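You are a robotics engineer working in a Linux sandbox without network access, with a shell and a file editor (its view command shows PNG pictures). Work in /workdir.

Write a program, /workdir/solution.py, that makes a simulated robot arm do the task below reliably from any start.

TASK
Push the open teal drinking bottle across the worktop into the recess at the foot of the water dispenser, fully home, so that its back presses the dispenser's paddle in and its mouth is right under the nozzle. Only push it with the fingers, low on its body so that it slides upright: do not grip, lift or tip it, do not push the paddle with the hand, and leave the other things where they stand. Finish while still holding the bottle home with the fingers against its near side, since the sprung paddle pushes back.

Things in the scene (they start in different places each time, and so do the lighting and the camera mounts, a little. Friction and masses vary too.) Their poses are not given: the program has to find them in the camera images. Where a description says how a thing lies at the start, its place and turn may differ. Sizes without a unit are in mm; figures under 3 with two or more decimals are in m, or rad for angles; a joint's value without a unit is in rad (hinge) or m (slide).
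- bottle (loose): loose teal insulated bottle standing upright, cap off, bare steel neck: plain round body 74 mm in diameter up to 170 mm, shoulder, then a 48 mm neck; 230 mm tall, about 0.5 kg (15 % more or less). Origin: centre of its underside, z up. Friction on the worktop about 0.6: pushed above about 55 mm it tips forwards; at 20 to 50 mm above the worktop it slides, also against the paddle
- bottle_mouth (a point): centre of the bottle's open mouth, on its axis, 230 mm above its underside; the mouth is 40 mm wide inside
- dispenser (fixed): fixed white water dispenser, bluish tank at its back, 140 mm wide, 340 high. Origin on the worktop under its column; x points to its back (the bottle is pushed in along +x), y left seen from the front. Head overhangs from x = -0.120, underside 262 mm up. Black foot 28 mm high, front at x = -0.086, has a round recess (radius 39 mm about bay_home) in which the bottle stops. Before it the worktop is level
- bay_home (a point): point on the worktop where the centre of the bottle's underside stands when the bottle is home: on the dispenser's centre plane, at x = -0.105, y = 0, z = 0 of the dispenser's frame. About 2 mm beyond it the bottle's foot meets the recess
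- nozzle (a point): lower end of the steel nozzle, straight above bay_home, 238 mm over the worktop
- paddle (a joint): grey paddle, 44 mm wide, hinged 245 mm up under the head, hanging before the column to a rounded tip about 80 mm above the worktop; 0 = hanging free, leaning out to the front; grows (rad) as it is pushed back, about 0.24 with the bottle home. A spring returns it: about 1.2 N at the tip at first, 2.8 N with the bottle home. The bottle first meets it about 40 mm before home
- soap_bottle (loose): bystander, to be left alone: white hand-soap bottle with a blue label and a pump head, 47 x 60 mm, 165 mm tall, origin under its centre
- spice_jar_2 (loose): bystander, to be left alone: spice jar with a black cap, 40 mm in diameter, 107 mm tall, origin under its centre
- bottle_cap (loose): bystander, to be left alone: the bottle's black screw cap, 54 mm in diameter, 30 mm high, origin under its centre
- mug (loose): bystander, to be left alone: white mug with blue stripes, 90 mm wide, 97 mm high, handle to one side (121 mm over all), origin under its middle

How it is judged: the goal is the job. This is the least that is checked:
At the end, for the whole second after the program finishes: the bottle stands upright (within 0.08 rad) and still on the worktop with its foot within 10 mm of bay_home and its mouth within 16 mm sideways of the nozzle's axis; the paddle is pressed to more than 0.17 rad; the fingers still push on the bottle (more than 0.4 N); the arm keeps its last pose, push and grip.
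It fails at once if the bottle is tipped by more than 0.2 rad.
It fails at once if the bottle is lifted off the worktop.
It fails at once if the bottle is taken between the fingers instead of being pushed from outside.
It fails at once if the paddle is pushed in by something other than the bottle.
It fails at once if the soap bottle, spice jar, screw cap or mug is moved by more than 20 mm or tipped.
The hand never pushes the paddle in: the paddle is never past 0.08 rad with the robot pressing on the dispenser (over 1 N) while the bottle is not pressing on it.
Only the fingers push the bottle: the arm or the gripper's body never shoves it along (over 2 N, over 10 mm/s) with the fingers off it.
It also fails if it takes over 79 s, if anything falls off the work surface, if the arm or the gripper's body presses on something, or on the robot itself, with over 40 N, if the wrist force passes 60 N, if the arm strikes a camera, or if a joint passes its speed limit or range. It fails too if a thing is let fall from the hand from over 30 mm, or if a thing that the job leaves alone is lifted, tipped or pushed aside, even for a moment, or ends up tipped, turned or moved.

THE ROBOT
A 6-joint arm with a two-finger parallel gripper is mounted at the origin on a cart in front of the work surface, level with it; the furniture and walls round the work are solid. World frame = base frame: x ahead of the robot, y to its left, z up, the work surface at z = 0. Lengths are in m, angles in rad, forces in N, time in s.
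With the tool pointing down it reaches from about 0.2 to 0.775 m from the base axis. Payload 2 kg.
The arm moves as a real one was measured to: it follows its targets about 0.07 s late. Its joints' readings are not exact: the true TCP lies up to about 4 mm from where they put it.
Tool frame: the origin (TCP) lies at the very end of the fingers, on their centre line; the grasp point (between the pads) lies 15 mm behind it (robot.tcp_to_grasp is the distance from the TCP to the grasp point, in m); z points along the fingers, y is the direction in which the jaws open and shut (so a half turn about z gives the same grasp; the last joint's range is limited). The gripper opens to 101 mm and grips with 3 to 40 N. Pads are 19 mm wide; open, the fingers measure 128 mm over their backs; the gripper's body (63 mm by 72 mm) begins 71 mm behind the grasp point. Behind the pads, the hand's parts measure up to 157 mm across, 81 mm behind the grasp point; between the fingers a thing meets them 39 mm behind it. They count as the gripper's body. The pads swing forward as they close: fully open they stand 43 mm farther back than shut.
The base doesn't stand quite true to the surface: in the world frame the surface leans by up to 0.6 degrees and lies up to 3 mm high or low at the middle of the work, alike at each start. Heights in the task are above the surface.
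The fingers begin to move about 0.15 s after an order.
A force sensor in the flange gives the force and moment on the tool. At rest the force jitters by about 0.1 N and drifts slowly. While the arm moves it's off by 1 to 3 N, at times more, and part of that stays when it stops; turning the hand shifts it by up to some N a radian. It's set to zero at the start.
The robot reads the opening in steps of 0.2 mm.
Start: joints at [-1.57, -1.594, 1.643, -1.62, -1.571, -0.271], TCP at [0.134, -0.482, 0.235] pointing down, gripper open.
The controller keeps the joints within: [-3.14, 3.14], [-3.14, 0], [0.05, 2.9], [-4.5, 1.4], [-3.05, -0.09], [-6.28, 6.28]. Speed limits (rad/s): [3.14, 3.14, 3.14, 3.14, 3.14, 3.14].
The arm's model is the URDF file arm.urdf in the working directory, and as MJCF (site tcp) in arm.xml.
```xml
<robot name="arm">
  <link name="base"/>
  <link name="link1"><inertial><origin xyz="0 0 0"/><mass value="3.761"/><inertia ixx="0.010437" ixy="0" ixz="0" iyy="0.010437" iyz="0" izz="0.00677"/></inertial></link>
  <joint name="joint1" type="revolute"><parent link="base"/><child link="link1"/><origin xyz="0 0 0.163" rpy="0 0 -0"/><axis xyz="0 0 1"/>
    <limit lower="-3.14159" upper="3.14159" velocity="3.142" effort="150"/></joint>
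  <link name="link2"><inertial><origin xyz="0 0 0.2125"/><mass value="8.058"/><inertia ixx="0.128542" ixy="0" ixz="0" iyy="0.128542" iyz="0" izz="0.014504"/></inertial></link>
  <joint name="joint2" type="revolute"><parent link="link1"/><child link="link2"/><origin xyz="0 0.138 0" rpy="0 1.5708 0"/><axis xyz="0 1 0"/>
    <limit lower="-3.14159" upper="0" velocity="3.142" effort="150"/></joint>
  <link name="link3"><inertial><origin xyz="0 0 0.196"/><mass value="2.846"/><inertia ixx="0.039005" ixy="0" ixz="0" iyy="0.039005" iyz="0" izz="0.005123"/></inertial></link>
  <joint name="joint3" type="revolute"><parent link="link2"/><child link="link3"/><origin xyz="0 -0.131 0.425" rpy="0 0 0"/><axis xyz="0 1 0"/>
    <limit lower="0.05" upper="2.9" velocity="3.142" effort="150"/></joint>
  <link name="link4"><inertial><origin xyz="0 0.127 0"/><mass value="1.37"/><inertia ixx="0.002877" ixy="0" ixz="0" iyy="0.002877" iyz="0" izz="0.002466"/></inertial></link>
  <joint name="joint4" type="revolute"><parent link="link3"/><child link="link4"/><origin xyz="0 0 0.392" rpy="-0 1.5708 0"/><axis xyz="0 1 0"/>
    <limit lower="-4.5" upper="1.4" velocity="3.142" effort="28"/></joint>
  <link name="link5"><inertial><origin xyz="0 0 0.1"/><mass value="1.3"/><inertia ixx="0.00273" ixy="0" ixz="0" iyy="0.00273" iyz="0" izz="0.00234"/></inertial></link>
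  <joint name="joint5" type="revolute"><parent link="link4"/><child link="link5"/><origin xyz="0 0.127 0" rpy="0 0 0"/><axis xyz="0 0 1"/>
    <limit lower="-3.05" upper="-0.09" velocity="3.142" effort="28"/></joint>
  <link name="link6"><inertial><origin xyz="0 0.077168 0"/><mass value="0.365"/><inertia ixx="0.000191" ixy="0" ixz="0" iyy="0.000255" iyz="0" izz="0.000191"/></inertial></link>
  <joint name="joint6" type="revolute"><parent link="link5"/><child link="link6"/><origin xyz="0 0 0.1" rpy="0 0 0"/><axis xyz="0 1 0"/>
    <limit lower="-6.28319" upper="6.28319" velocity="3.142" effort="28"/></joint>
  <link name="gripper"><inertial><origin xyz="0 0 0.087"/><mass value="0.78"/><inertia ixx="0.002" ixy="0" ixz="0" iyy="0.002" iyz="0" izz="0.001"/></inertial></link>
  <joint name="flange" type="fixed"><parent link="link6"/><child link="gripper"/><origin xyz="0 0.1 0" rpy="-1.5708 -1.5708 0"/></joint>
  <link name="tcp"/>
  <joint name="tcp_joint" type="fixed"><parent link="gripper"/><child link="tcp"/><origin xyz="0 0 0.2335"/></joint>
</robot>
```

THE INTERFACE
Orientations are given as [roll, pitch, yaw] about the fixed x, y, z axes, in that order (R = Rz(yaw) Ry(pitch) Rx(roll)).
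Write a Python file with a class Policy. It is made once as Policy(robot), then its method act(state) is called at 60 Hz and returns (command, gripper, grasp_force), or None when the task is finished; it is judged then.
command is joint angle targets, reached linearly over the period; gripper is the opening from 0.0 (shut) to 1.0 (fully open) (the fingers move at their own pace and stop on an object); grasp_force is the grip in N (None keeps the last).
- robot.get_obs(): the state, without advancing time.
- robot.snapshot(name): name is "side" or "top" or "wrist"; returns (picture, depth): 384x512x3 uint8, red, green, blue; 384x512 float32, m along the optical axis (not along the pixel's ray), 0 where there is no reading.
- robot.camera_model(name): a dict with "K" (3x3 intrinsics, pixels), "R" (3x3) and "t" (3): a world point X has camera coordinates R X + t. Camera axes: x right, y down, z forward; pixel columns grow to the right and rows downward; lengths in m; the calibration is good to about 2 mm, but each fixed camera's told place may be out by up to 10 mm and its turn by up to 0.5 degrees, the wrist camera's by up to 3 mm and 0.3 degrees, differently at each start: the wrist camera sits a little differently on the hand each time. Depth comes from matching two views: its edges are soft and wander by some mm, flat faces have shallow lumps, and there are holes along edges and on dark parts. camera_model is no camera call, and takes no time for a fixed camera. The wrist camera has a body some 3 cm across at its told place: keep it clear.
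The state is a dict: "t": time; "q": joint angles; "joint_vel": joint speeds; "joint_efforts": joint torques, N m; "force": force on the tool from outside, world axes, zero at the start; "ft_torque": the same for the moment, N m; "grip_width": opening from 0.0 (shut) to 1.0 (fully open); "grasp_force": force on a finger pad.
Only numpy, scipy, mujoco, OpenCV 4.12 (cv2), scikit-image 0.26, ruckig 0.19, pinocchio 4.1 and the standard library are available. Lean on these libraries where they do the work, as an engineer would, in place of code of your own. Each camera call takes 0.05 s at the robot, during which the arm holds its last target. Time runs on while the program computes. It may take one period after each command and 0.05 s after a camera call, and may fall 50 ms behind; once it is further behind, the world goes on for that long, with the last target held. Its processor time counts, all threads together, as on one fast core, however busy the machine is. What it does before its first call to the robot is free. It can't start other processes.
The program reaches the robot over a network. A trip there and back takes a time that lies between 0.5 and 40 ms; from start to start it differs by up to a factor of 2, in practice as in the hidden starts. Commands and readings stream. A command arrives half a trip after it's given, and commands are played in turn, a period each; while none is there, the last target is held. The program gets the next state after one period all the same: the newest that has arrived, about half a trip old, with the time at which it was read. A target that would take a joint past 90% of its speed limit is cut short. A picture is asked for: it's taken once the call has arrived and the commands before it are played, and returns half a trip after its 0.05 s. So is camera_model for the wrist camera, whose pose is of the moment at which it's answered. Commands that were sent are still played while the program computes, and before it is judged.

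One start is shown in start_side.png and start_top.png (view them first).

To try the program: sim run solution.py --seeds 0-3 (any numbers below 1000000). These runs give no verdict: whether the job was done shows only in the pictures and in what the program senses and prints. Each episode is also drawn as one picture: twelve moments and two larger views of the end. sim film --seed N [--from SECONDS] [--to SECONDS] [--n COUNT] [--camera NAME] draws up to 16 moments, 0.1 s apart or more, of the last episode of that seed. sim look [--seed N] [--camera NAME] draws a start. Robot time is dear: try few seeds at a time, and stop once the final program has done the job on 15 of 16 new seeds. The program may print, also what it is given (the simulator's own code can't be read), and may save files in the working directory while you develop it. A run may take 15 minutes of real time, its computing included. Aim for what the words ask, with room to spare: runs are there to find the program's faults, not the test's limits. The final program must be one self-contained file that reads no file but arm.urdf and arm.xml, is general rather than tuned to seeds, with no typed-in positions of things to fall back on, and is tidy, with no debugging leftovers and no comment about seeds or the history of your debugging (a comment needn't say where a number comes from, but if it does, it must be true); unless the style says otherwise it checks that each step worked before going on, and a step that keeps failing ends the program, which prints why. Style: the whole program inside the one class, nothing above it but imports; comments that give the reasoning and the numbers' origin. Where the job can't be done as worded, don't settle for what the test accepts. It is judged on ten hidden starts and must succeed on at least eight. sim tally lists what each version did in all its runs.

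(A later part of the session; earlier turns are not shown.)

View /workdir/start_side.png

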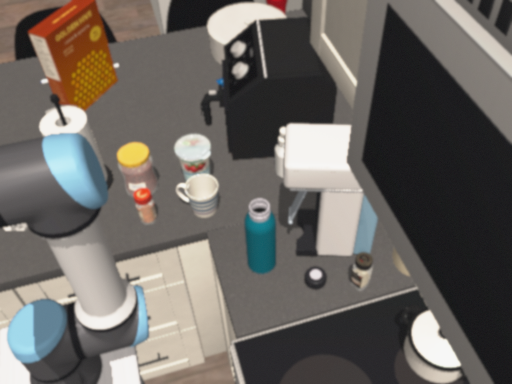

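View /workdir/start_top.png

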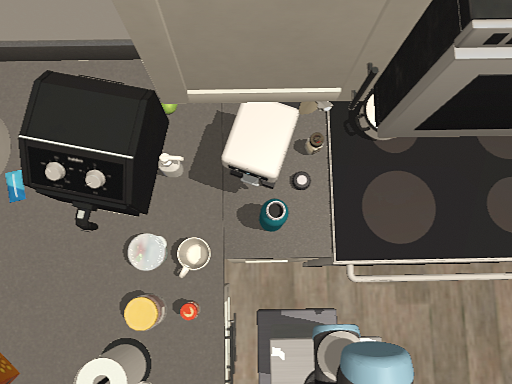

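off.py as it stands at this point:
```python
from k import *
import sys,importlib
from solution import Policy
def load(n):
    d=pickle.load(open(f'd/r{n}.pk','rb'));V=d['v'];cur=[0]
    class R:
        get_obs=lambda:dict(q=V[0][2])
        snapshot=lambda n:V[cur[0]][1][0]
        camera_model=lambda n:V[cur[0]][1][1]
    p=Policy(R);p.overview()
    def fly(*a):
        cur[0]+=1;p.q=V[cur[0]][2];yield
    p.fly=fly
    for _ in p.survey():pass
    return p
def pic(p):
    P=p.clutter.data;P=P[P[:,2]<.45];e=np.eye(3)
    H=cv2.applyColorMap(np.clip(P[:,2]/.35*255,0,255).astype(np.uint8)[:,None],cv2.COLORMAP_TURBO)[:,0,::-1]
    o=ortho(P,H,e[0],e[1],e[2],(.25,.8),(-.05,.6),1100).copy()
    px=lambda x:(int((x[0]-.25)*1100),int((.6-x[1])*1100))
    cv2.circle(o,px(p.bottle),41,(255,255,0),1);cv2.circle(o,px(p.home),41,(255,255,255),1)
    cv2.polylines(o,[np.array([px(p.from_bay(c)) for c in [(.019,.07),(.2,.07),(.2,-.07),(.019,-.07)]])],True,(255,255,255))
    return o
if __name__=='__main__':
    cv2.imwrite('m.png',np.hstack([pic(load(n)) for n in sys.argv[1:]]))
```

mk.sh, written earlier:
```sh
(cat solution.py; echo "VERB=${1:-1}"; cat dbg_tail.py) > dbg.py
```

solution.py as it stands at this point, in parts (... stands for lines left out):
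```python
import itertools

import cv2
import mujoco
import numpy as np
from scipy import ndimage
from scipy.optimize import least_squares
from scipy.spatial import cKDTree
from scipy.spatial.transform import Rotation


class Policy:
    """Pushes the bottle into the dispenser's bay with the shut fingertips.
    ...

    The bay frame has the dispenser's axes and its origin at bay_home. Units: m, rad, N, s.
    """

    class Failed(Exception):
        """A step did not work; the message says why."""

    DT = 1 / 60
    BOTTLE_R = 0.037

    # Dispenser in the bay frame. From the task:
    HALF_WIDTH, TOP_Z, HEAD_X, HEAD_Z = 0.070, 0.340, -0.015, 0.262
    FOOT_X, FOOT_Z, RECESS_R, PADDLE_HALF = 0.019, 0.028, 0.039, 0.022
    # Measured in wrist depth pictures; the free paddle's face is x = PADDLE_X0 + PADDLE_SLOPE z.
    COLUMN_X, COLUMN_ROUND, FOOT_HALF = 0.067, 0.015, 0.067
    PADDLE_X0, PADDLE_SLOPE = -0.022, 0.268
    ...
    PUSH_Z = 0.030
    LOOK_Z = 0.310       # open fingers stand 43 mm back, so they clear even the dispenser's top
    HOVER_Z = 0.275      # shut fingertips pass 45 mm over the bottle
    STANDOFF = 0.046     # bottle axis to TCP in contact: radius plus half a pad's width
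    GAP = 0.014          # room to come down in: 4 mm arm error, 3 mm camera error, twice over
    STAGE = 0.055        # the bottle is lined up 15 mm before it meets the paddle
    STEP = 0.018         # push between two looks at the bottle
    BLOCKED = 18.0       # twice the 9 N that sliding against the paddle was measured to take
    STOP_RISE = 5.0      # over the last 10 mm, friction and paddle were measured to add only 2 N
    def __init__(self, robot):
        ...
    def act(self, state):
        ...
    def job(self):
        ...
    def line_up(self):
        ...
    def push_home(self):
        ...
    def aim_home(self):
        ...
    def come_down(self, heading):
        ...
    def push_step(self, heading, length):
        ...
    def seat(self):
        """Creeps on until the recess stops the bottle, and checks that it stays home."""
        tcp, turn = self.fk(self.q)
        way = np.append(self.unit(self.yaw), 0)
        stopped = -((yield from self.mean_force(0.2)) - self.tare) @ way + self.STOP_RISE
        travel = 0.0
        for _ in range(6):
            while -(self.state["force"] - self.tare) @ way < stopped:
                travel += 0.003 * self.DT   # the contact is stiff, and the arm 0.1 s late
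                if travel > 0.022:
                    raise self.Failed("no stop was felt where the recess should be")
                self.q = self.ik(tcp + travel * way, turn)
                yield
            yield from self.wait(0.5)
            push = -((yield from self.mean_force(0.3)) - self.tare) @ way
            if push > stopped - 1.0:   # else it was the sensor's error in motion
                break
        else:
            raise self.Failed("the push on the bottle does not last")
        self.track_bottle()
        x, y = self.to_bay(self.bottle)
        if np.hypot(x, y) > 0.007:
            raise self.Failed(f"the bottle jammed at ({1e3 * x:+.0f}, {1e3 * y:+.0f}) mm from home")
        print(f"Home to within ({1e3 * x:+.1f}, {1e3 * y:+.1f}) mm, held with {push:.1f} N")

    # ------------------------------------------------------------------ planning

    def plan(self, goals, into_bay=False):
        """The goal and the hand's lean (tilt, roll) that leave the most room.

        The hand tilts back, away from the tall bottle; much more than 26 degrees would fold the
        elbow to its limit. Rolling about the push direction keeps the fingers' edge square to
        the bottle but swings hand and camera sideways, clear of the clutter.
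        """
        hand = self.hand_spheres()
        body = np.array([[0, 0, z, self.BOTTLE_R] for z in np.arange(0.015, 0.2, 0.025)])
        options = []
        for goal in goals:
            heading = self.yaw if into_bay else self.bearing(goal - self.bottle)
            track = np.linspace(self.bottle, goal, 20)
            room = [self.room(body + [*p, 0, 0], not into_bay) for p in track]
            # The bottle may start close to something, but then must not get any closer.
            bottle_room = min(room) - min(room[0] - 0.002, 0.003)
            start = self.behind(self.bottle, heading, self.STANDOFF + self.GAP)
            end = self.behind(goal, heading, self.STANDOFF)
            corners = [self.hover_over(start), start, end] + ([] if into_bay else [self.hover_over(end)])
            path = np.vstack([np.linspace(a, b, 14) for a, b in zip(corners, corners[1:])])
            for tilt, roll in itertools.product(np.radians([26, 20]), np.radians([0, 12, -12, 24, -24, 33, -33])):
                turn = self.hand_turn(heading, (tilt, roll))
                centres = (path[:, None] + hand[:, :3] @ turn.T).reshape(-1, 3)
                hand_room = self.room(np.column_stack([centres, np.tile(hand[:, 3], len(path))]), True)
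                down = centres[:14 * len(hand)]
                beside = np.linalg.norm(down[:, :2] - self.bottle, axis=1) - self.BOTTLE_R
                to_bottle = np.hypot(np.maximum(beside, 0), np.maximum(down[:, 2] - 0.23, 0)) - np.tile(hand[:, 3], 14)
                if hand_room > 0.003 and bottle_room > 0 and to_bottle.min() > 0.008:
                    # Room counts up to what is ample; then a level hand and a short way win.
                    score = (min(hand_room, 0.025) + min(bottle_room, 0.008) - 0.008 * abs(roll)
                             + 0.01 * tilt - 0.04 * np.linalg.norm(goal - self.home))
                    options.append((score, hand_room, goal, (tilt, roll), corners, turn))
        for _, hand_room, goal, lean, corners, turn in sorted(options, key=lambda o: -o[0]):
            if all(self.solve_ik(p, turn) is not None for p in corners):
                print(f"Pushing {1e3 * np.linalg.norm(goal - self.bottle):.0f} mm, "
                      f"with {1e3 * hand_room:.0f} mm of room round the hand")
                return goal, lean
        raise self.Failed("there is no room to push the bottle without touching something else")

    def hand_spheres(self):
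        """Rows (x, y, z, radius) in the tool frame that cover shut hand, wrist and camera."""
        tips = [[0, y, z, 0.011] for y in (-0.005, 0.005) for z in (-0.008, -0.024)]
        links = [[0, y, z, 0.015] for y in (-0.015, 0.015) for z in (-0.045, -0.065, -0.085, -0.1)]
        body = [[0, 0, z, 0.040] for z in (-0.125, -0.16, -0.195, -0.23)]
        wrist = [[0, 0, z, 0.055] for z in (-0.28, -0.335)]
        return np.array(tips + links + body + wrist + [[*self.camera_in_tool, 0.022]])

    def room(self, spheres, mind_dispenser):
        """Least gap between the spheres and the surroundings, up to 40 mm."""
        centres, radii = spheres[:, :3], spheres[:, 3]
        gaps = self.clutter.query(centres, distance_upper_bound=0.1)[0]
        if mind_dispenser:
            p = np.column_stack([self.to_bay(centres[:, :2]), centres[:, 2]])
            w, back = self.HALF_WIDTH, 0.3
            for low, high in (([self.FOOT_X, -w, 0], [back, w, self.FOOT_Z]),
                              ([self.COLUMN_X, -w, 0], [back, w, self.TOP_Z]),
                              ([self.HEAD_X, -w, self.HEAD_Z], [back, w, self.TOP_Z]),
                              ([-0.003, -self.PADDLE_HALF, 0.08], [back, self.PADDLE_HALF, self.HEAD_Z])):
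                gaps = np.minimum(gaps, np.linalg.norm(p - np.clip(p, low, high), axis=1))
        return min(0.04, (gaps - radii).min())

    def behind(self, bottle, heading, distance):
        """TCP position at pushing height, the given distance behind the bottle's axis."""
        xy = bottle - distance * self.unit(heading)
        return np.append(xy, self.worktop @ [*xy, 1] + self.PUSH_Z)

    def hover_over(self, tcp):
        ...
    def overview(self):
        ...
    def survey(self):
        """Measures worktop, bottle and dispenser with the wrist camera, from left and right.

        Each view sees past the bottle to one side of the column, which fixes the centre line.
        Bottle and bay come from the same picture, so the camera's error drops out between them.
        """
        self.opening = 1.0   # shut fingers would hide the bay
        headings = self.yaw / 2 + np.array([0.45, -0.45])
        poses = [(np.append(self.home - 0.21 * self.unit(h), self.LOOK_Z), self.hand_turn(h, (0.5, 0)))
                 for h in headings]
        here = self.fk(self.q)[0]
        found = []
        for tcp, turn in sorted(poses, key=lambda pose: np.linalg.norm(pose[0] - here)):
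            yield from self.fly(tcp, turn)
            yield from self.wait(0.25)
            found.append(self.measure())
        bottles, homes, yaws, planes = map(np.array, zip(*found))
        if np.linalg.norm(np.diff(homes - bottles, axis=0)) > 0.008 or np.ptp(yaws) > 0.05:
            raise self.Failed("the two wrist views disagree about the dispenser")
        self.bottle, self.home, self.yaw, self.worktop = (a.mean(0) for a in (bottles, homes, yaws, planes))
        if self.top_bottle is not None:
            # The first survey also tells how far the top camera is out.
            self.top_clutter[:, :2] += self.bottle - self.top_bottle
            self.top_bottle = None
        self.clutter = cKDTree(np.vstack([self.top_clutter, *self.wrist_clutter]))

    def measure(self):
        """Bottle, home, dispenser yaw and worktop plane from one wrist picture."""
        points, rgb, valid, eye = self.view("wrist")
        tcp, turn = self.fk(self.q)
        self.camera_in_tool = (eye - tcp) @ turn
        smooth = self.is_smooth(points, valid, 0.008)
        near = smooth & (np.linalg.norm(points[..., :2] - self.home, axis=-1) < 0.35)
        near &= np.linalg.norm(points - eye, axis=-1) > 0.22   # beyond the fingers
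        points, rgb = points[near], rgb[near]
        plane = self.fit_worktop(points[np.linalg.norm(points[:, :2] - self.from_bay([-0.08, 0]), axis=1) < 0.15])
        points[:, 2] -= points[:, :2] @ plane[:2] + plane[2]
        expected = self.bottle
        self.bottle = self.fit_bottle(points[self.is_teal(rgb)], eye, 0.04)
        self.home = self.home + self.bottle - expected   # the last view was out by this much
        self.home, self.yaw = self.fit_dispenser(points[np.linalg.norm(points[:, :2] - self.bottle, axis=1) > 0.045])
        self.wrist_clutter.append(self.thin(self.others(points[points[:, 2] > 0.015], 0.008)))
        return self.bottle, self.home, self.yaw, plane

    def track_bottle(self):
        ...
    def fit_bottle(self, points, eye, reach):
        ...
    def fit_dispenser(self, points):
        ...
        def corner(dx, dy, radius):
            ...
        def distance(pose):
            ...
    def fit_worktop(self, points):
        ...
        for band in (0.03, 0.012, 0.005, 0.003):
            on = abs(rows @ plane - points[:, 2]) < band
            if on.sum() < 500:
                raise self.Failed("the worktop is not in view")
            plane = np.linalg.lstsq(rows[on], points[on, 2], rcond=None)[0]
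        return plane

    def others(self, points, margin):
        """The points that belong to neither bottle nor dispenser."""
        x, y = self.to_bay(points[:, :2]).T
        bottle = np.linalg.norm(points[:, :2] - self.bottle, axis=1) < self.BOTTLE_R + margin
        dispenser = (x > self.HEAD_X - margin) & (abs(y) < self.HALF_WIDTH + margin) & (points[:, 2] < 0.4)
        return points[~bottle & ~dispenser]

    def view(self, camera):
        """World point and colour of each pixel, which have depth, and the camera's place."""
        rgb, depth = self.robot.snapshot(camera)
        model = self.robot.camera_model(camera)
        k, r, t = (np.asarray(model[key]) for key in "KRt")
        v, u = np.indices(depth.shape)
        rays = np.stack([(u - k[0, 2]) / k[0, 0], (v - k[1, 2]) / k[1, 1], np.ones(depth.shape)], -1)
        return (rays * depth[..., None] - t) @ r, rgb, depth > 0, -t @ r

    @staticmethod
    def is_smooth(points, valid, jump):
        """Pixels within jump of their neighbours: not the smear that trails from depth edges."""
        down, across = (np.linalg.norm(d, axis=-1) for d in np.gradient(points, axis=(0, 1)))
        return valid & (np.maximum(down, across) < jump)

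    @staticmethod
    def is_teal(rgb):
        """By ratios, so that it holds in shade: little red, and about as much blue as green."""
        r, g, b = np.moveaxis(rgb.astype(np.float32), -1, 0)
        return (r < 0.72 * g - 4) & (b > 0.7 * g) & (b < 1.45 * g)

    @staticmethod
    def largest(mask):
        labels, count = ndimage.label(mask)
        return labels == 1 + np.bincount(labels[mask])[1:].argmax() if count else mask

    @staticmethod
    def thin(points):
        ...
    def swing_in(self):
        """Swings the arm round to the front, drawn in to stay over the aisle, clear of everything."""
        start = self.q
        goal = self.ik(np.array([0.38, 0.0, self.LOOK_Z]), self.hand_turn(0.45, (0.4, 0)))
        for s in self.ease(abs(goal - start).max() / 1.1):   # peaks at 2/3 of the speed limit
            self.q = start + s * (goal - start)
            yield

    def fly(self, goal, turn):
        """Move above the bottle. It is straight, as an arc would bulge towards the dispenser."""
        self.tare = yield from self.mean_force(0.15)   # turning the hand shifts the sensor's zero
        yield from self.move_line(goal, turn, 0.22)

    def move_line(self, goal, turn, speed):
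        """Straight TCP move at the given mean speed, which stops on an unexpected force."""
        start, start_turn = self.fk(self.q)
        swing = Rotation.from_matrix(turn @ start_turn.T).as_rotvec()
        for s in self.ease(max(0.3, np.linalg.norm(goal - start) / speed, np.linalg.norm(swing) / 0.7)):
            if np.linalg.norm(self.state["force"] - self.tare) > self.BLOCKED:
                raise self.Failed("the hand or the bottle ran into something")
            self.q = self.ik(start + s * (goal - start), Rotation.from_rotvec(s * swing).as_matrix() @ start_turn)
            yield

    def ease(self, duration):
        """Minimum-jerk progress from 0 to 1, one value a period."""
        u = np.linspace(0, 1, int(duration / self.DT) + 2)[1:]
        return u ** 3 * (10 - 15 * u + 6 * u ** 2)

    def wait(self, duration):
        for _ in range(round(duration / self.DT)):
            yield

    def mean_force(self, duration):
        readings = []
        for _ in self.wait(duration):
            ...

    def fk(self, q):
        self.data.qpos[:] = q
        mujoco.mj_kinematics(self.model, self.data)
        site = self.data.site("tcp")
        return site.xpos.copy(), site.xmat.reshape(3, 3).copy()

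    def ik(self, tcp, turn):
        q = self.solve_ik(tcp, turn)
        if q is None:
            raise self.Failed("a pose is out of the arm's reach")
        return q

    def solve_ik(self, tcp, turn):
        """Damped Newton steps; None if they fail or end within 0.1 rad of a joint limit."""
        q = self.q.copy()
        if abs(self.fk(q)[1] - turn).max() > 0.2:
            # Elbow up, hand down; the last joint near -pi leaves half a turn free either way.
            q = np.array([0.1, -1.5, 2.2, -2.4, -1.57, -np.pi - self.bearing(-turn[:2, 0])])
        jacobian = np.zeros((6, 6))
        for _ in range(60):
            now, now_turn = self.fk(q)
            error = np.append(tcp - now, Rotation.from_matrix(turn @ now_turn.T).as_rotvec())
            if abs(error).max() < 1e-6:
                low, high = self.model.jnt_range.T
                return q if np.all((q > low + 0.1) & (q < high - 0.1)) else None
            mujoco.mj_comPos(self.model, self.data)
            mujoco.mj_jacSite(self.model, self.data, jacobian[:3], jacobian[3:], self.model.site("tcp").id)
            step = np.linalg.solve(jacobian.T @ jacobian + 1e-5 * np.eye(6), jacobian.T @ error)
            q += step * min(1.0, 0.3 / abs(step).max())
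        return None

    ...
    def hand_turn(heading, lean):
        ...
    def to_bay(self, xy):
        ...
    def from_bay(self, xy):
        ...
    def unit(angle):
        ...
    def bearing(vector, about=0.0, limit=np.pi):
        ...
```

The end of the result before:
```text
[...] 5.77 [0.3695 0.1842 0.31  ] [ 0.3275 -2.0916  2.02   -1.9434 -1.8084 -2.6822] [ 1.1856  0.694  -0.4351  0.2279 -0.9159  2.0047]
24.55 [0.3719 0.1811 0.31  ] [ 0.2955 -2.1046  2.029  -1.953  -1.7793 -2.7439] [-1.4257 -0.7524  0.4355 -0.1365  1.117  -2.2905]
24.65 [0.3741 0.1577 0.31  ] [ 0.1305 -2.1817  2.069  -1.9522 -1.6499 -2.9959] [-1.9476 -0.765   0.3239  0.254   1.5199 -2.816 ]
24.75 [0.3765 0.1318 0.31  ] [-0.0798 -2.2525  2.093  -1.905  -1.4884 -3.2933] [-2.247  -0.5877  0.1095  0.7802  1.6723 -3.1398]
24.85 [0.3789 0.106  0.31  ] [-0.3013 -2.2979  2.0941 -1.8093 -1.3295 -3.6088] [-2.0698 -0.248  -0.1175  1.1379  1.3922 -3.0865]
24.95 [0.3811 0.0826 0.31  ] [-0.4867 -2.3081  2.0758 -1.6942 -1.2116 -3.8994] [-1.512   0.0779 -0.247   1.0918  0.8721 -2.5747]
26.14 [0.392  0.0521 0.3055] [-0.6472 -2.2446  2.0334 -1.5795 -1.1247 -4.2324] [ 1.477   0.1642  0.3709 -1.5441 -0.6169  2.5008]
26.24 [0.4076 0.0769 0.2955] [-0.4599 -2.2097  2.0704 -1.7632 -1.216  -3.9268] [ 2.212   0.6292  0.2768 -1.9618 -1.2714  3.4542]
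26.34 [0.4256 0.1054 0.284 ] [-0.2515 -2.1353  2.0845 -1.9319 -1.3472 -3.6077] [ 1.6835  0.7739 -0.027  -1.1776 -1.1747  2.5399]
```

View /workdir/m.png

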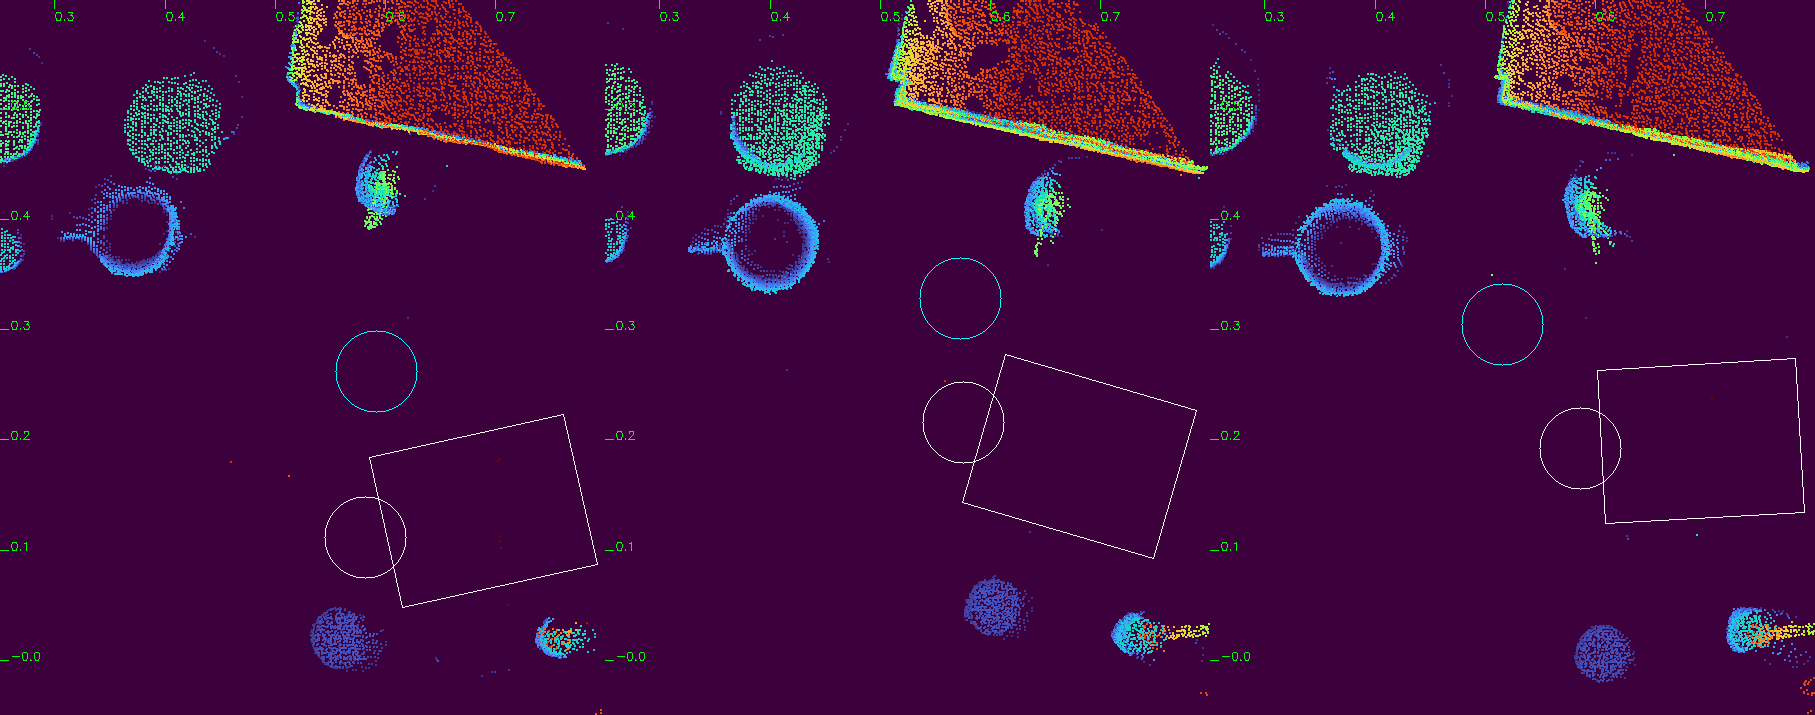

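```bash
cd /workdir; python3 - <<'E'
s=open('solution.py').read()
a=s.index("    @staticmethod\n    def is_smooth");b=s.index("    @staticmethod\n    def is_teal")
s=s[:a]+'''    @staticmethod
    def is_smooth(points, valid, jump):
        """Pixels within jump of all four neighbours: no specks, no smear from depth edges."""
        down = np.linalg.norm(np.diff(points, axis=0), axis=-1) < jump
        across = np.linalg.norm(np.diff(points, axis=1), axis=-1) < jump
        return valid & np.pad(down[1:, 1:-1] & down[:-1, 1:-1] & across[1:-1, 1:] & across[1:-1, :-1], 1)

'''+s[b:]
a=s.index("    def others");b=s.index("    def view")
s=s[:a]+'''    def others(self, points, margin):
        """The points that belong to neither bottle nor dispenser, thinned, without strays."""
        x, y = self.to_bay(points[:, :2]).T
        bottle = np.linalg.norm(points[:, :2] - self.bottle, axis=1) < self.BOTTLE_R + margin
        dispenser = (x > self.HEAD_X - margin) & (abs(y) < self.HALF_WIDTH + margin) & (points[:, 2] < 0.4)
        points = self.thin(points[~bottle & ~dispenser])
        return points[cKDTree(points).query(points, k=6)[0][:, -1] < 0.012]

'''+s[b:]
s=s.replace("self.thin(self.others(points[points[:, 2] > 0.015], 0.008))","self.others(points[points[:, 2] > 0.015], 0.008)")
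s=s.replace("self.yaw / 2 + np.array([0.45, -0.45])","0.75 * self.yaw + np.array([0.5, -0.5])").replace("self.home - 0.21 * self.unit(h), self.LOOK_Z), self.hand_turn(h, (0.5, 0))","self.home - 0.18 * self.unit(h), self.LOOK_Z), self.hand_turn(h, (0.42, 0))")
open('solution.py','w').write(s)
E
python3 off.py 1 3 5; cat > e.py <<'E'
from off import *
import itertools
for n in (1,3,5):
    p=load(n);hand=p.hand_spheres();print('log',n,p.bottle,p.to_bay(p.bottle))
    def best(b,g):
        h=p.bearing(g-b);res={}
        for spin in (0,90,-90,180):
          r=[]
          for tilt in (14,17,20,26,32):
            for roll in range(-48,49,8):
                T=p.hand_turn(h,np.radians([tilt,roll]))@Ro.from_euler('z',spin,degrees=True).as_matrix()
                s=p.behind(b,h,.06);e=p.behind(g,h,.046);H=hand[:,:3]@T.T
                c=e+H;gap=(np.hypot(np.maximum(np.linalg.norm(c[:,:2]-g,axis=1)-.037,0),np.maximum(c[:,2]-.21,0))-hand[:,3])[4:].min()
                if gap<.004: continue
                path=np.linspace(s,e,6);C=(path[:,None]+H).reshape(-1,3)
                r.append((round(1e3*p.room(np.c_[C,np.tile(hand[:,3],6)],True)),tilt,roll,round(gap*1e3)))
          res[spin]=max(r) if r else None
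        return round(np.degrees(h)),res
    body=np.array([[0,0,z,.037] for z in np.arange(.015,.2,.025)])
    br=lambda b,g:round(1e3*min(p.room(body+[*x,0,0],True) for x in np.linspace(b,g,20)))
    for D in (.05,.065,.09,.12,.14):
        g=p.from_bay([-D,0]);print(D,br(p.bottle,g),*best(p.bottle,g))
    if n<5:
      for h in range(-180,-70,15):
        g=p.bottle+.05*p.unit(np.radians(h));print('  mid',br(p.bottle,g),*best(p.bottle,g));g2=p.from_bay([-.06,0]);print('       then',br(g,g2),*best(g,g2))
E
python3 e.py
```

View /workdir/m.png

```text
log 1 [0.5919 0.2621] [0.0421 0.1449]
0.05 -16 -110 {0: (-1, 14, 48, 9), 90: (12, 17, 48, 5), -90: (4, 20, 48, 7), 180: (17, 14, 48, 9)}
0.065 -11 -114 {0: (-6, 14, 40, 7), 90: (3, 17, 48, 5), -90: (3, 17, 48, 5), 180: (8, 14, 48, 9)}
0.09 -4 -120 {0: (-3, 17, 8, 7), 90: (-17, 17, 48, 5), -90: (-17, 17, 48, 5), 180: (-5, 14, 48, 9)}
0.12 3 -126 {0: (0, 20, 8, 10), 90: (-32, 32, -8, 5), -90: (-32, 32, -8, 5), 180: (-26, 14, 40, 7)}
0.14 7 -129 {0: (7, 17, 8, 7), 90: (-30, 32, -8, 5), -90: (-30, 32, -8, 5), 180: (-30, 32, -8, 18)}
  mid 38 -180 {0: (40, 20, 16, 9), 90: (-7, 32, 24, 8), -90: (36, 32, 16, 7), 180: (36, 32, 16, 15)}
       then 10 -96 {0: (32, 14, 16, 5), 90: (28, 26, 32, 6), -90: (9, 32, 24, 8), 180: (40, 20, 32, 10)}
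  mid 37 -165 {0: (40, 32, 8, 18), 90: (4, 32, 16, 7), -90: (26, 32, 0, 5), 180: (40, 32, 8, 10)}
       then 9 -98 {0: (38, 14, 24, 5), 90: (32, 20, 40, 4), -90: (9, 32, 24, 8), 180: (40, 20, 32, 10)}
  mid 28 -150 {0: (40, 20, 0, 11), 90: (3, 32, 0, 5), -90: (32, 32, -8, 5), 180: (24, 32, 0, 12)}
       then 7 -100 {0: (36, 17, 24, 7), 90: (40, 20, 40, 4), -90: (9, 26, 32, 6), 180: (39, 20, 40, 11)}
  mid 15 -135 {0: (30, 17, -8, 7), 90: (9, 32, -16, 7), -90: (30, 32, -16, 7), 180: (10, 26, -8, 8)}
       then 2 -104 {0: (31, 20, 40, 11), 90: (34, 20, 40, 4), -90: (17, 26, 32, 6), 180: (32, 17, 48, 11)}
  mid 3 -120 {0: (20, 17, -16, 7), 90: (23, 32, -40, 12), -90: (23, 32, -40, 12), 180: (-1, 26, -16, 14)}
       then -8 -110 {0: (23, 20, 48, 13), 90: (24, 20, 40, 4), -90: (13, 26, 40, 8), 180: (23, 20, 48, 13)}
  mid -6 -105 {0: (18, 14, -24, 5), 90: (23, 20, -40, 4), -90: (23, 20, -40, 4), 180: (28, 14, 48, 9)}
       then -18 -116 {0: (13, 14, 48, 9), 90: (14, 20, 48, 7), -90: (14, 20, 48, 7), 180: (13, 20, 48, 13)}
  mid -11 -90 {0: (31, 14, 32, 6), 90: (35, 17, 48, 5), -90: (18, 26, 32, 6), 180: (40, 17, 40, 9)}
       then -28 -121 {0: (1, 20, 16, 9), 90: (5, 17, 48, 5), -90: (5, 17, 48, 5), 180: (5, 17, 48, 11)}
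  mid -12 -75 {0: (31, 14, 24, 5), 90: (40, 20, 40, 4), -90: (29, 32, 24, 8), 180: (40, 26, 32, 14)}
       then -35 -125 {0: (0, 20, 24, 9), 90: (-18, 17, 48, 5), -90: (-9, 32, 0, 5), 180: (1, 17, 32, 8)}
log 3 [0.5732 0.3283] [-0.0343  0.1068]
0.05 6 -115 {0: (-18, 14, 32, 6), 90: (-15, 26, -48, 11), -90: (-15, 26, -48, 11), 180: (-8, 14, 48, 9)}
0.065 17 -122 {0: (-19, 32, -48, 20), 90: (-13, 32, -48, 15), -90: (-13, 32, -48, 15), 180: (-22, 32, -48, 20)}
0.09 27 -134 {0: (-20, 32, -32, 18), 90: (-20, 32, -32, 10), -90: (-16, 32, -32, 10), 180: (-22, 32, -32, 18)}
0.12 28 -145 {0: (-21, 32, -16, 18), 90: (-22, 32, -16, 7), -90: (-14, 32, -16, 7), 180: (-16, 32, -16, 18)}
0.14 28 -151 {0: (-18, 32, -8, 18), 90: (-21, 32, -8, 5), -90: (-18, 32, -8, 5), 180: (-18, 32, -8, 18)}
  mid 28 -180 {0: (2, 32, 0, 19), 90: (-18, 32, 8, 5), -90: (2, 32, 0, 5), 180: (2, 32, 0, 13)}
       then 20 -93 {0: (16, 14, 16, 5), 90: (-14, 26, 32, 6), -90: (-5, 32, 16, 7), 180: (6, 20, 24, 5)}
  mid 28 -165 {0: (1, 32, -16, 18), 90: (-16, 32, 0, 5), -90: (1, 32, -16, 7), 180: (-2, 32, -8, 18)}
       then 20 -94 {0: (14, 14, 16, 5), 90: (-10, 26, 32, 6), -90: (-7, 32, 16, 7), 180: (13, 20, 24, 5)}
  mid 28 -150 {0: (-1, 32, -24, 18), 90: (0, 32, -24, 8), -90: (3, 32, -24, 8), 180: (-7, 26, -16, 14)}
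       then 20 -99 {0: (12, 14, 24, 5), 90: (4, 26, 32, 6), -90: (-12, 20, 40, 4), 180: (27, 20, 24, 5)}
  mid 27 -135 {0: (-4, 26, -48, 17), 90: (-8, 26, -48, 11), -90: (-8, 26, -48, 11), 180: (-13, 26, -24, 14)}
       then 19 -108 {0: (4, 14, 40, 7), 90: (8, 20, 40, 4), -90: (-16, 20, 40, 4), 180: (25, 17, 32, 8)}
  mid 19 -120 {0: (-9, 14, -48, 9), 90: (-12, 26, -48, 11), -90: (-12, 26, -48, 11), 180: (-13, 32, -48, 20)}
       then 13 -120 {0: (-5, 17, 0, 6), 90: (6, 17, 48, 5), -90: (-8, 32, -48, 15), 180: (9, 14, 40, 7)}
  mid 9 -105 {0: (-11, 14, 48, 9), 90: (-7, 20, 40, 4), -90: (-20, 20, 40, 4), 180: (13, 14, 40, 7)}
       then 5 -132 {0: (-4, 14, 16, 5), 90: (-7, 32, -24, 8), -90: (-7, 32, -24, 8), 180: (-16, 32, -16, 18)}
  mid 2 -90 {0: (8, 17, 32, 8), 90: (2, 20, 40, 4), -90: (-8, 20, 40, 4), 180: (26, 14, 32, 6)}
       then -2 -140 {0: (1, 32, -8, 18), 90: (-20, 32, -8, 5), -90: (2, 32, -8, 5), 180: (-17, 32, -8, 18)}
  mid -10 -75 {0: (15, 14, 16, 5), 90: (2, 20, 40, 4), -90: (6, 32, 16, 7), 180: (26, 20, 24, 5)}
       then -10 -145 {0: (0, 26, 0, 15), 90: (-22, 32, 0, 5), -90: (-5, 32, -8, 5), 180: (-9, 32, 0, 13)}
log 5 [0.5161 0.3049] [-0.0644  0.1161]
0.05 10 -80 {0: (21, 17, 0, 6), 90: (-1, 32, 16, 7), -90: (10, 32, 8, 5), 180: (13, 20, 24, 5)}
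0.065 25 -87 {0: (22, 17, 8, 7), 90: (1, 32, 16, 7), -90: (6, 32, 16, 7), 180: (14, 14, 32, 6)}
0.09 40 -99 {0: (11, 14, 24, 5), 90: (2, 32, 24, 8), -90: (-11, 32, 16, 7), 180: (21, 20, 24, 5)}
0.12 40 -112 {0: (-2, 17, 40, 9), 90: (2, 26, 32, 6), -90: (-19, 32, 40, 12), 180: (20, 14, 32, 6)}
0.14 40 -120 {0: (-13, 17, 0, 6), 90: (9, 20, 40, 4), -90: (-18, 26, 40, 8), 180: (20, 14, 32, 6)}
```

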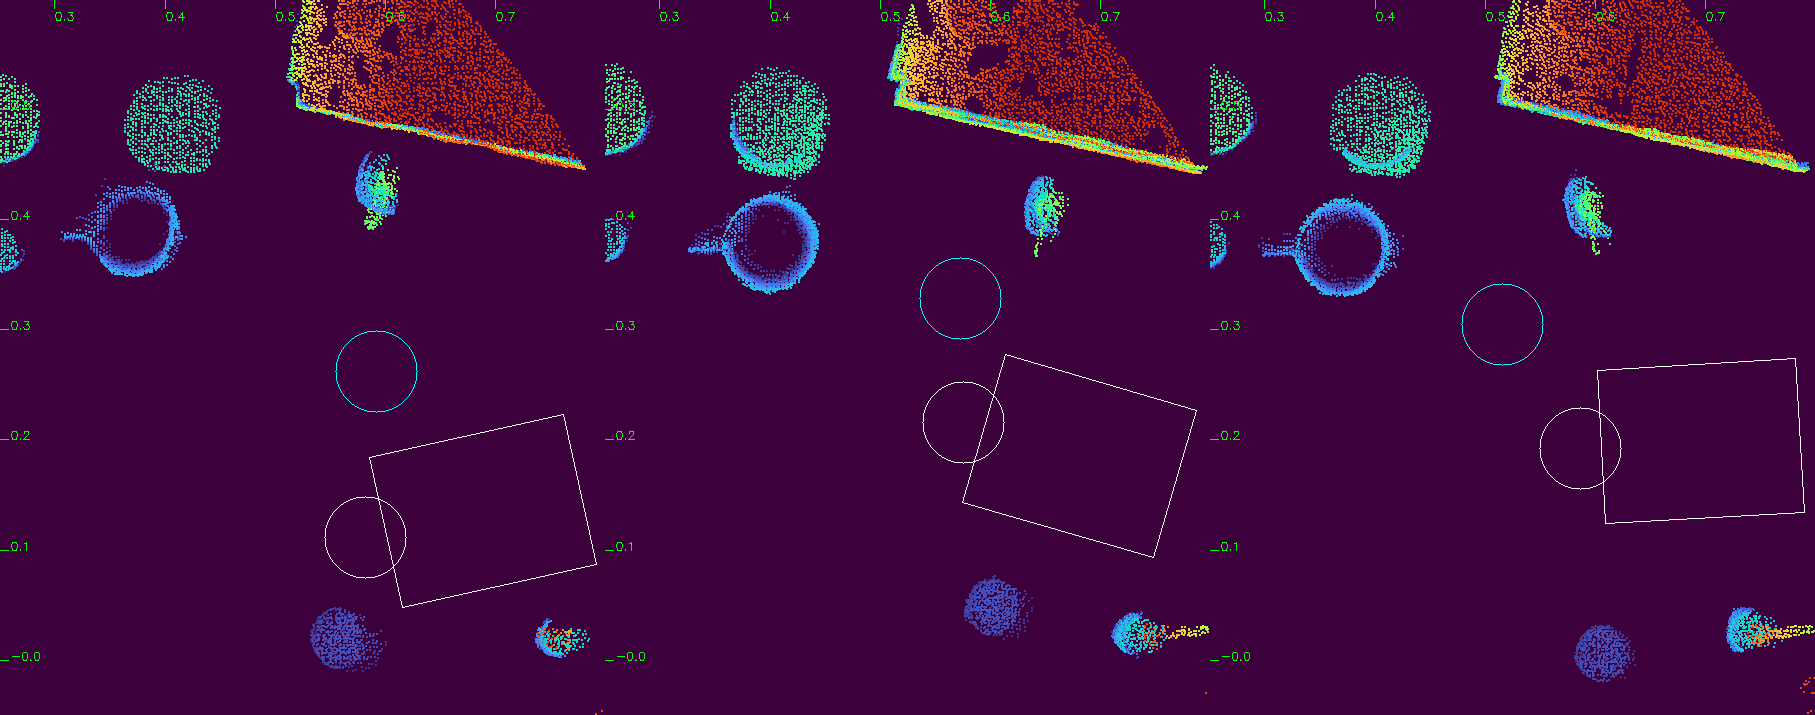

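```bash
cd /workdir; python3 - <<'E'
s=open('solution.py').read()
a=s.index("    def plan(self");b=s.index("    def hand_spheres")
s=s[:a]+'''    def plan(self, goals, into_bay=False):
        """The goal and the hand's lean (tilt, roll) that leave the most room.

        The hand tilts back from the tall bottle: 17 degrees just keep its body off it, and much
        more than 26 would fold the elbow to its limit. Rolling about the push direction keeps
        the fingers' edge square to the bottle but swings hand and camera clear of the clutter.
        """
        hand = self.hand_spheres()
        body = np.array([[0, 0, z, self.BOTTLE_R] for z in np.arange(0.015, 0.2, 0.025)])
        leans = list(itertools.product(np.radians([26, 21, 17]), np.radians(np.arange(-40, 41, 8))))
        options = []
        for goal in goals:
            heading = self.yaw if into_bay else self.bearing(goal - self.bottle)
            room = [self.room(body + [*p, 0, 0], not into_bay) for p in np.linspace(self.bottle, goal, 20)]
            # The bottle may start close to something, but then must not get any closer.
            bottle_room = min(room) - min(room[0] - 0.002, 0.003)
            if bottle_room < 0:
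                continue
            start = self.behind(self.bottle, heading, self.STANDOFF + self.GAP)
            end = self.behind(goal, heading, self.STANDOFF)
            route = [self.hover_over(start), start, end]
            if not into_bay:
                away = self.behind(goal, heading, self.STANDOFF + self.GAP)
                route += [away, self.hover_over(away)]
            legs = [np.linspace(a, b, int(np.linalg.norm(b - a) / 0.015) + 2) for a, b in zip(route, route[1:])]
            for tilt, roll in leans:
                turn = self.hand_turn(heading, (tilt, roll))
                turned = np.column_stack([hand[:, :3] @ turn.T, hand[:, 3]])
                swept = [(np.pad(leg, ((0, 0), (0, 1)))[:, None] + turned).reshape(-1, 4) for leg in legs]
                down = self.room_by_bottle(swept[0], self.bottle)
                up = 1.0 if into_bay else self.room_by_bottle(swept[-1], goal)
                if min(down, up) < 0.008:
                    continue
                hand_room = self.room(np.vstack(swept), True)
                if hand_room > 0.005:
                    # Room counts up to what is ample; then a level hand and a short way win.
                    score = (min(hand_room, 0.025) + min(bottle_room, 0.008) - 0.008 * abs(roll)
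                             + 0.02 * tilt - 0.04 * np.linalg.norm(goal - self.home))
                    options.append((score, hand_room, goal, (tilt, roll), route, turn))
        for _, hand_room, goal, lean, route, turn in sorted(options, key=lambda option: -option[0]):
            if all(self.arm_fits(tcp, turn) for tcp in route):
                print(f"Pushing {1e3 * np.linalg.norm(goal - self.bottle):.0f} mm, "
                      f"with {1e3 * hand_room:.0f} mm or more of room round the hand")
                return goal, lean
        raise self.Failed("there is no room to push the bottle without touching something else")

    def arm_fits(self, tcp, turn):
        """Whether the pose is in reach with the housings at the forearm's end clear of things."""
        q = self.solve_ik(tcp, turn)
        if q is None:
            return False
        self.fk(q)
        housings = np.linspace(self.data.body("link4").xpos, self.data.body("link5").xpos, 4)
        return self.room(np.column_stack([housings, np.full(4, 0.06)]), True) > 0.005

    def room_by_bottle(self, spheres, bottle):
        """Least gap between the spheres and a bottle standing at the given place."""
        beside = np.linalg.norm(spheres[:, :2] - bottle, axis=1) - self.BOTTLE_R
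        above = spheres[:, 2] - self.BOTTLE_H
        return (np.hypot(np.maximum(beside, 0), np.maximum(above, 0)) - spheres[:, 3]).min()

'''+s[b:]
s=s.replace("    BOTTLE_R = 0.037\n","    BOTTLE_R, BOTTLE_H = 0.037, 0.230\n")
s=s.replace("distance_upper_bound=0.1)","distance_upper_bound=radii.max() + 0.04)")
a=s.index("    def move_line");b=s.index("    def ease")
s=s[:a]+'''    def move_line(self, goal, turn, speed):
        """Straight TCP move at up to the given mean speed, which stops on an unexpected force."""
        start, start_turn = self.fk(self.q)
        swing = Rotation.from_matrix(turn @ start_turn.T).as_rotvec()
        knots = np.linspace(0, 1, 16)
        path = [self.q]
        for s in knots[1:]:
            path.append(self.ik(start + s * (goal - start), Rotation.from_rotvec(s * swing).as_matrix() @ start_turn, path[-1]))
        path = CubicSpline(knots, path)
        duration = max(0.3, np.linalg.norm(goal - start) / speed, abs(path(knots, 1)).max() / self.JOINT_SPEED)
        for s in self.ease(duration):
            if np.linalg.norm(self.state["force"] - self.tare) > self.BLOCKED:
                raise self.Failed("the hand or the bottle ran into something")
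            self.q = path(s)
            yield

'''+s[b:]
s=s.replace("from scipy.optimize","from scipy.interpolate import CubicSpline\nfrom scipy.optimize")
s=s.replace("abs(goal - start).max() / 1.1):   # peaks at 2/3 of the speed limit","abs(goal - start).max() / self.JOINT_SPEED):")
s=s.replace("    DT = 1 / 60\n","    DT = 1 / 60\n    JOINT_SPEED = 1.1    # mean; a minimum-jerk move then peaks at 2/3 of the joints' limit\n")
s=s.replace('''    def ik(self, tcp, turn):
        q = self.solve_ik(tcp, turn)''','''    def ik(self, tcp, turn, guess=None):
        q = self.solve_ik(tcp, turn, guess)''')
s=s.replace("def solve_ik(self, tcp, turn):","def solve_ik(self, tcp, turn, guess=None):")
s=s.replace('''        q = self.q.copy()
        if abs(self.fk(q)[1] - turn).max() > 0.2:
            # Elbow up, hand down; the last joint near -pi leaves half a turn free either way.
            q = np.array([0.1, -1.5, 2.2, -2.4, -1.57, -np.pi - self.bearing(-turn[:2, 0])])
''','''        if guess is None:
            # Elbow up, hand down; the last joint near -pi leaves half a turn free either way.
            guess = [0.1, -1.5, 2.2, -2.4, -1.57, -np.pi - self.bearing(-turn[:2, 0])]
        q = np.array(guess)
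''')
s=s.replace("self.q = self.ik(tcp + travel * way, turn)","self.q = self.ik(tcp + travel * way, turn, self.q)")
open('solution.py','w').write(s)
E
cat > e2.py <<'E'
from off import *
import time
for n in sys.argv[1:]:
    p=load(n);t=time.time()
    try:
        g,l=p.plan([p.from_bay([-d,0]) for d in p.STAGE+np.array([0,.01,.025,.04,.055])]);print(n,p.to_bay(g),np.degrees(l))
    except p.Failed as e: print(n,e)
    print(round(time.time()-t,2))
E
python3 e2.py 1 2 3 4 5; sh mk.sh 0; sim run dbg.py --seeds 42; sim run dbg.py --seeds 44; sim run dbg.py --seeds 57
```

```text
1 there is no room to push the bottle without touching something else
0.03
Pushing 238 mm, with 40 mm or more of room round the hand
2 [-0.055 -0.   ] [26.  0.]
1.09
3 there is no room to push the bottle without touching something else
1.27
Pushing 173 mm, with 12 mm or more of room round the hand
4 [-0.065  0.   ] [17. 24.]
1.04
Pushing 116 mm, with 21 mm or more of room round the hand
5 [-0.055  0.   ] [17.  0.]
1.77
seed 42: ran (34.37 s, 0.68 s of it while the program computed)
  peaks (forces smoothed over 0.04 s; joint_speed as a share of its limit): {'wrist_N': 15.45, 'joint_speed': 0.65}
  printed:
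    log 6
    top [514.5 300. ] [588.7 190.1] 3.0
     view t4.8 [516.8 306. ] [587.8 193.1] rel [  71.  -112.8] 3.3 1.0
     view t7.1 [514.9 304.1] [585.6 191.8] rel [  70.7 -112.3] 3.1 1.7
    Bottle 65 mm before home, +116 mm off the centre line
    Pushing 117 mm, with 21 mm or more of room round the hand
     lean [17.  0.] goal [-55.   0.] hd -82
     view t20.0 [527.7 187.9] [585.7 191.7] rel [58.   3.8] 3.1 0.7
     view t22.3 [529.7 190.1] [587.8 193.3] rel [58.1  3.3] 3.2 0.6
    Bottle 58 mm before home, -0 mm off the centre line
    Pushing 58 mm, with 40 mm or more of room round the hand
     lean [26.  0.] goal [0. 0.] hd 3
    Home to within (+1.0, +0.1) mm, held with 13.0 N
seed 42 drawn, picture: /workdir/pics/film_13_42.png
1 run
seed 44: ran (42.66 s, 0.53 s of it while the program computed)
  peaks (forces smoothed over 0.04 s; joint_speed as a share of its limit): {'wrist_N': 13.97, 'joint_speed': 0.65}
  printed:
    log 7
    top [461.1 287.1] [597.9 125.3] 18.8
     view t4.7 [457.8 289.4] [591.7 121.4] rel [ 134. -168.] 17.8 5.3
     view t6.9 [455.6 286.2] [588.9 119.5] rel [ 133.3 -166.7] 17.7 3.9
    Bottle 76 mm before home, +200 mm off the centre line
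    Pushing 203 mm, with 15 mm or more of room round the hand
     lean [17.  0.] goal [-110.    0.] hd -82
     view t25.0 [477.7  84.3] [589.  119.3] rel [111.3  35. ] 17.9 2.4
     view t27.3 [480.   87.2] [591.7 121.3] rel [111.8  34.1] 17.6 3.5
    Bottle 117 mm before home, +1 mm off the centre line
    Pushing 117 mm, with 40 mm or more of room round the hand
     lean [26.  0.] goal [0. 0.] hd 17
    Home to within (+1.3, -0.1) mm, held with 11.5 N
seed 44 drawn, picture: /workdir/pics/film_14_44.png
1 run
seed 57: ran (37.86 s, 0.49 s of it while the program computed)
  peaks (forces smoothed over 0.04 s; joint_speed as a share of its limit): {'wrist_N': 15.23, 'joint_speed': 0.65}
  printed:
    log 8
    top [537.8  79.5] [639.9 222.6] -6.7
     view t5.0 [535.2  77.1] [637.4 220.5] rel [102.3 143.4] -6.1 1.6
     view t7.2 [533.4  77.2] [635.7 220.6] rel [102.3 143.4] -6.1 1.6
    Bottle 86 mm before home, -153 mm off the centre line
    Pushing 157 mm, with 40 mm or more of room round the hand
     lean [26.  0.] goal [-55.   0.] hd 72
     view t23.7 [584.5 225.3] [637.6 220.2] rel [53.1 -5.1] -6.1 2.9
     view t25.9 [582.9 225.4] [636.  220.3] rel [53.1 -5.2] -5.9 3.2
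    Bottle 53 mm before home, -0 mm off the centre line
    Pushing 53 mm, with 40 mm or more of room round the hand
     lean [26.  0.] goal [0. 0.] hd -6
    Home to within (+1.2, +0.9) mm, held with 12.6 N
seed 57 drawn, picture: /workdir/pics/film_15_57.png
1 run
```

View /workdir/pics/film_14_44.png

```bash
cd /workdir; cat > chk.py <<'E'
# compare first and last top picture, and closest approach of the whole logged path
from off import *
ims=[]
for n in sys.argv[1:]:
    d=pickle.load(open(f'd/r{n}.pk','rb'));V=d['v'];F=np.array(d['f'])
    a,b=V[0][1][0][0],V[-1][1][0][0]
    ims.append(np.dstack([cv2.cvtColor(x,cv2.COLOR_RGB2GRAY) for x in (a,a,b)])[80:330,110:360])
    p=load(n);hand=p.hand_spheres();w=[]
    for r in F[::6]:
        t,R=p.fk(r[1:7]);w.append((p.room(np.c_[t+hand[:,:3]@R.T,hand[:,3]],True),r[0]) if t[0]>.3 else (1,0))
    f=np.linalg.norm(F[:,7:10],axis=1);k=F[:,0]<F[-1,0]-2.5
    print(n,'min room %.3f at %.1f'%min(w),'max force before seat %.1f at %.1f'%(f[k].max(),F[f[k].argmax(),0]))
while len(ims)%4: ims.append(ims[0]*0)
cv2.imwrite('m.png',cv2.resize(np.vstack([np.hstack(ims[i:i+4]) for i in range(0,len(ims),4)]),None,fx=1.7,fy=1.7))
E
python3 chk.py 4 6 7 8
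```

View /workdir/m.png

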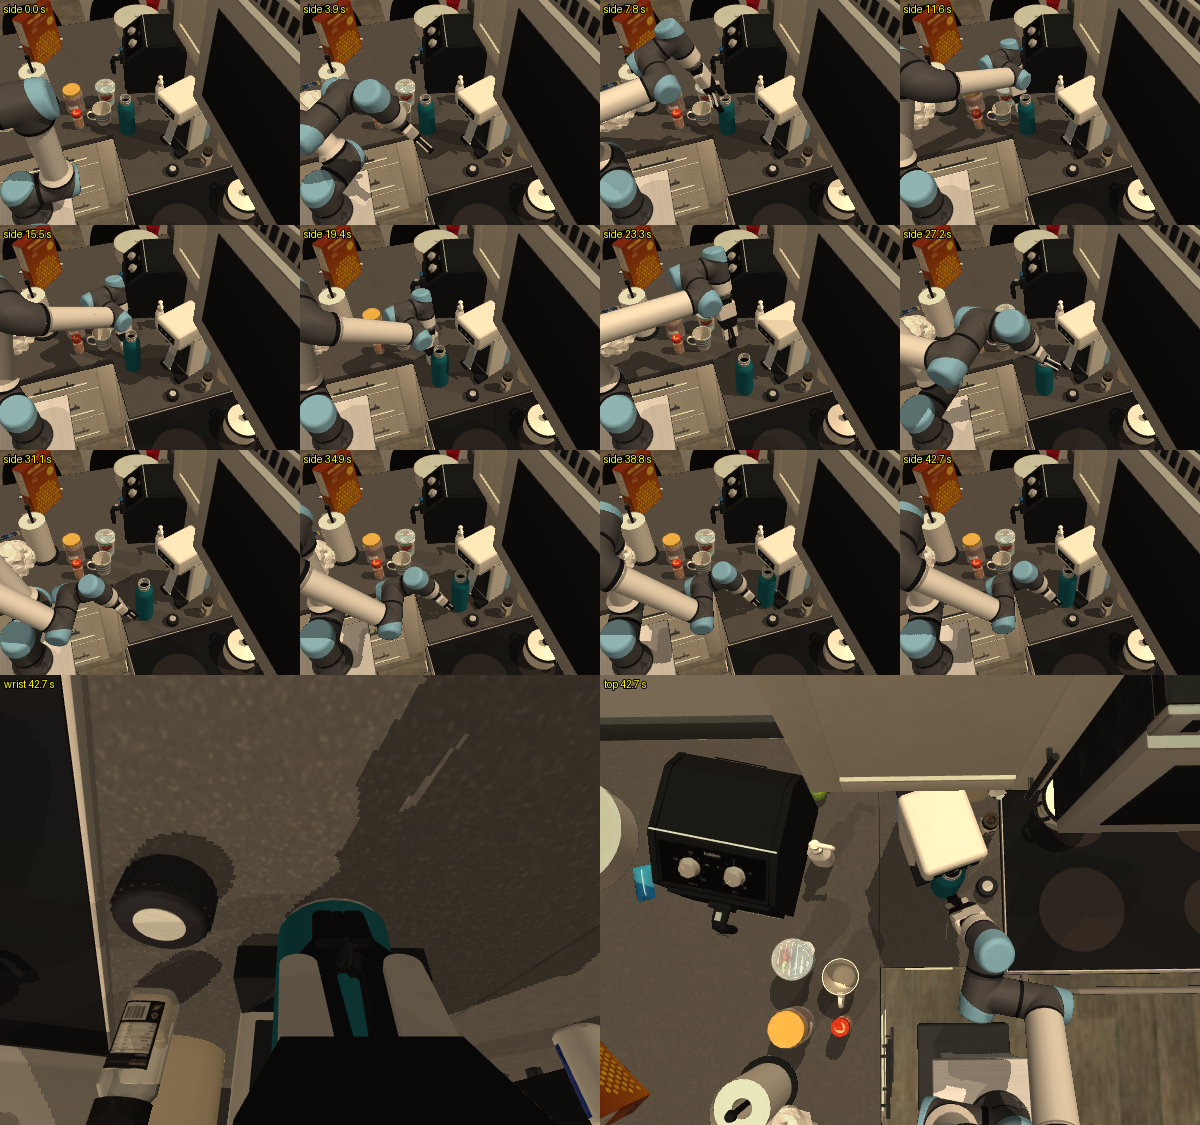

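```text
4 min room 0.009 at 12.8 max force before seat 9.5 at 2.5
6 min room 0.027 at 17.1 max force before seat 7.9 at 29.3
7 min room 0.015 at 10.7 max force before seat 7.1 at 2.2
8 min room 0.040 at 1.9 max force before seat 7.1 at 2.2
```

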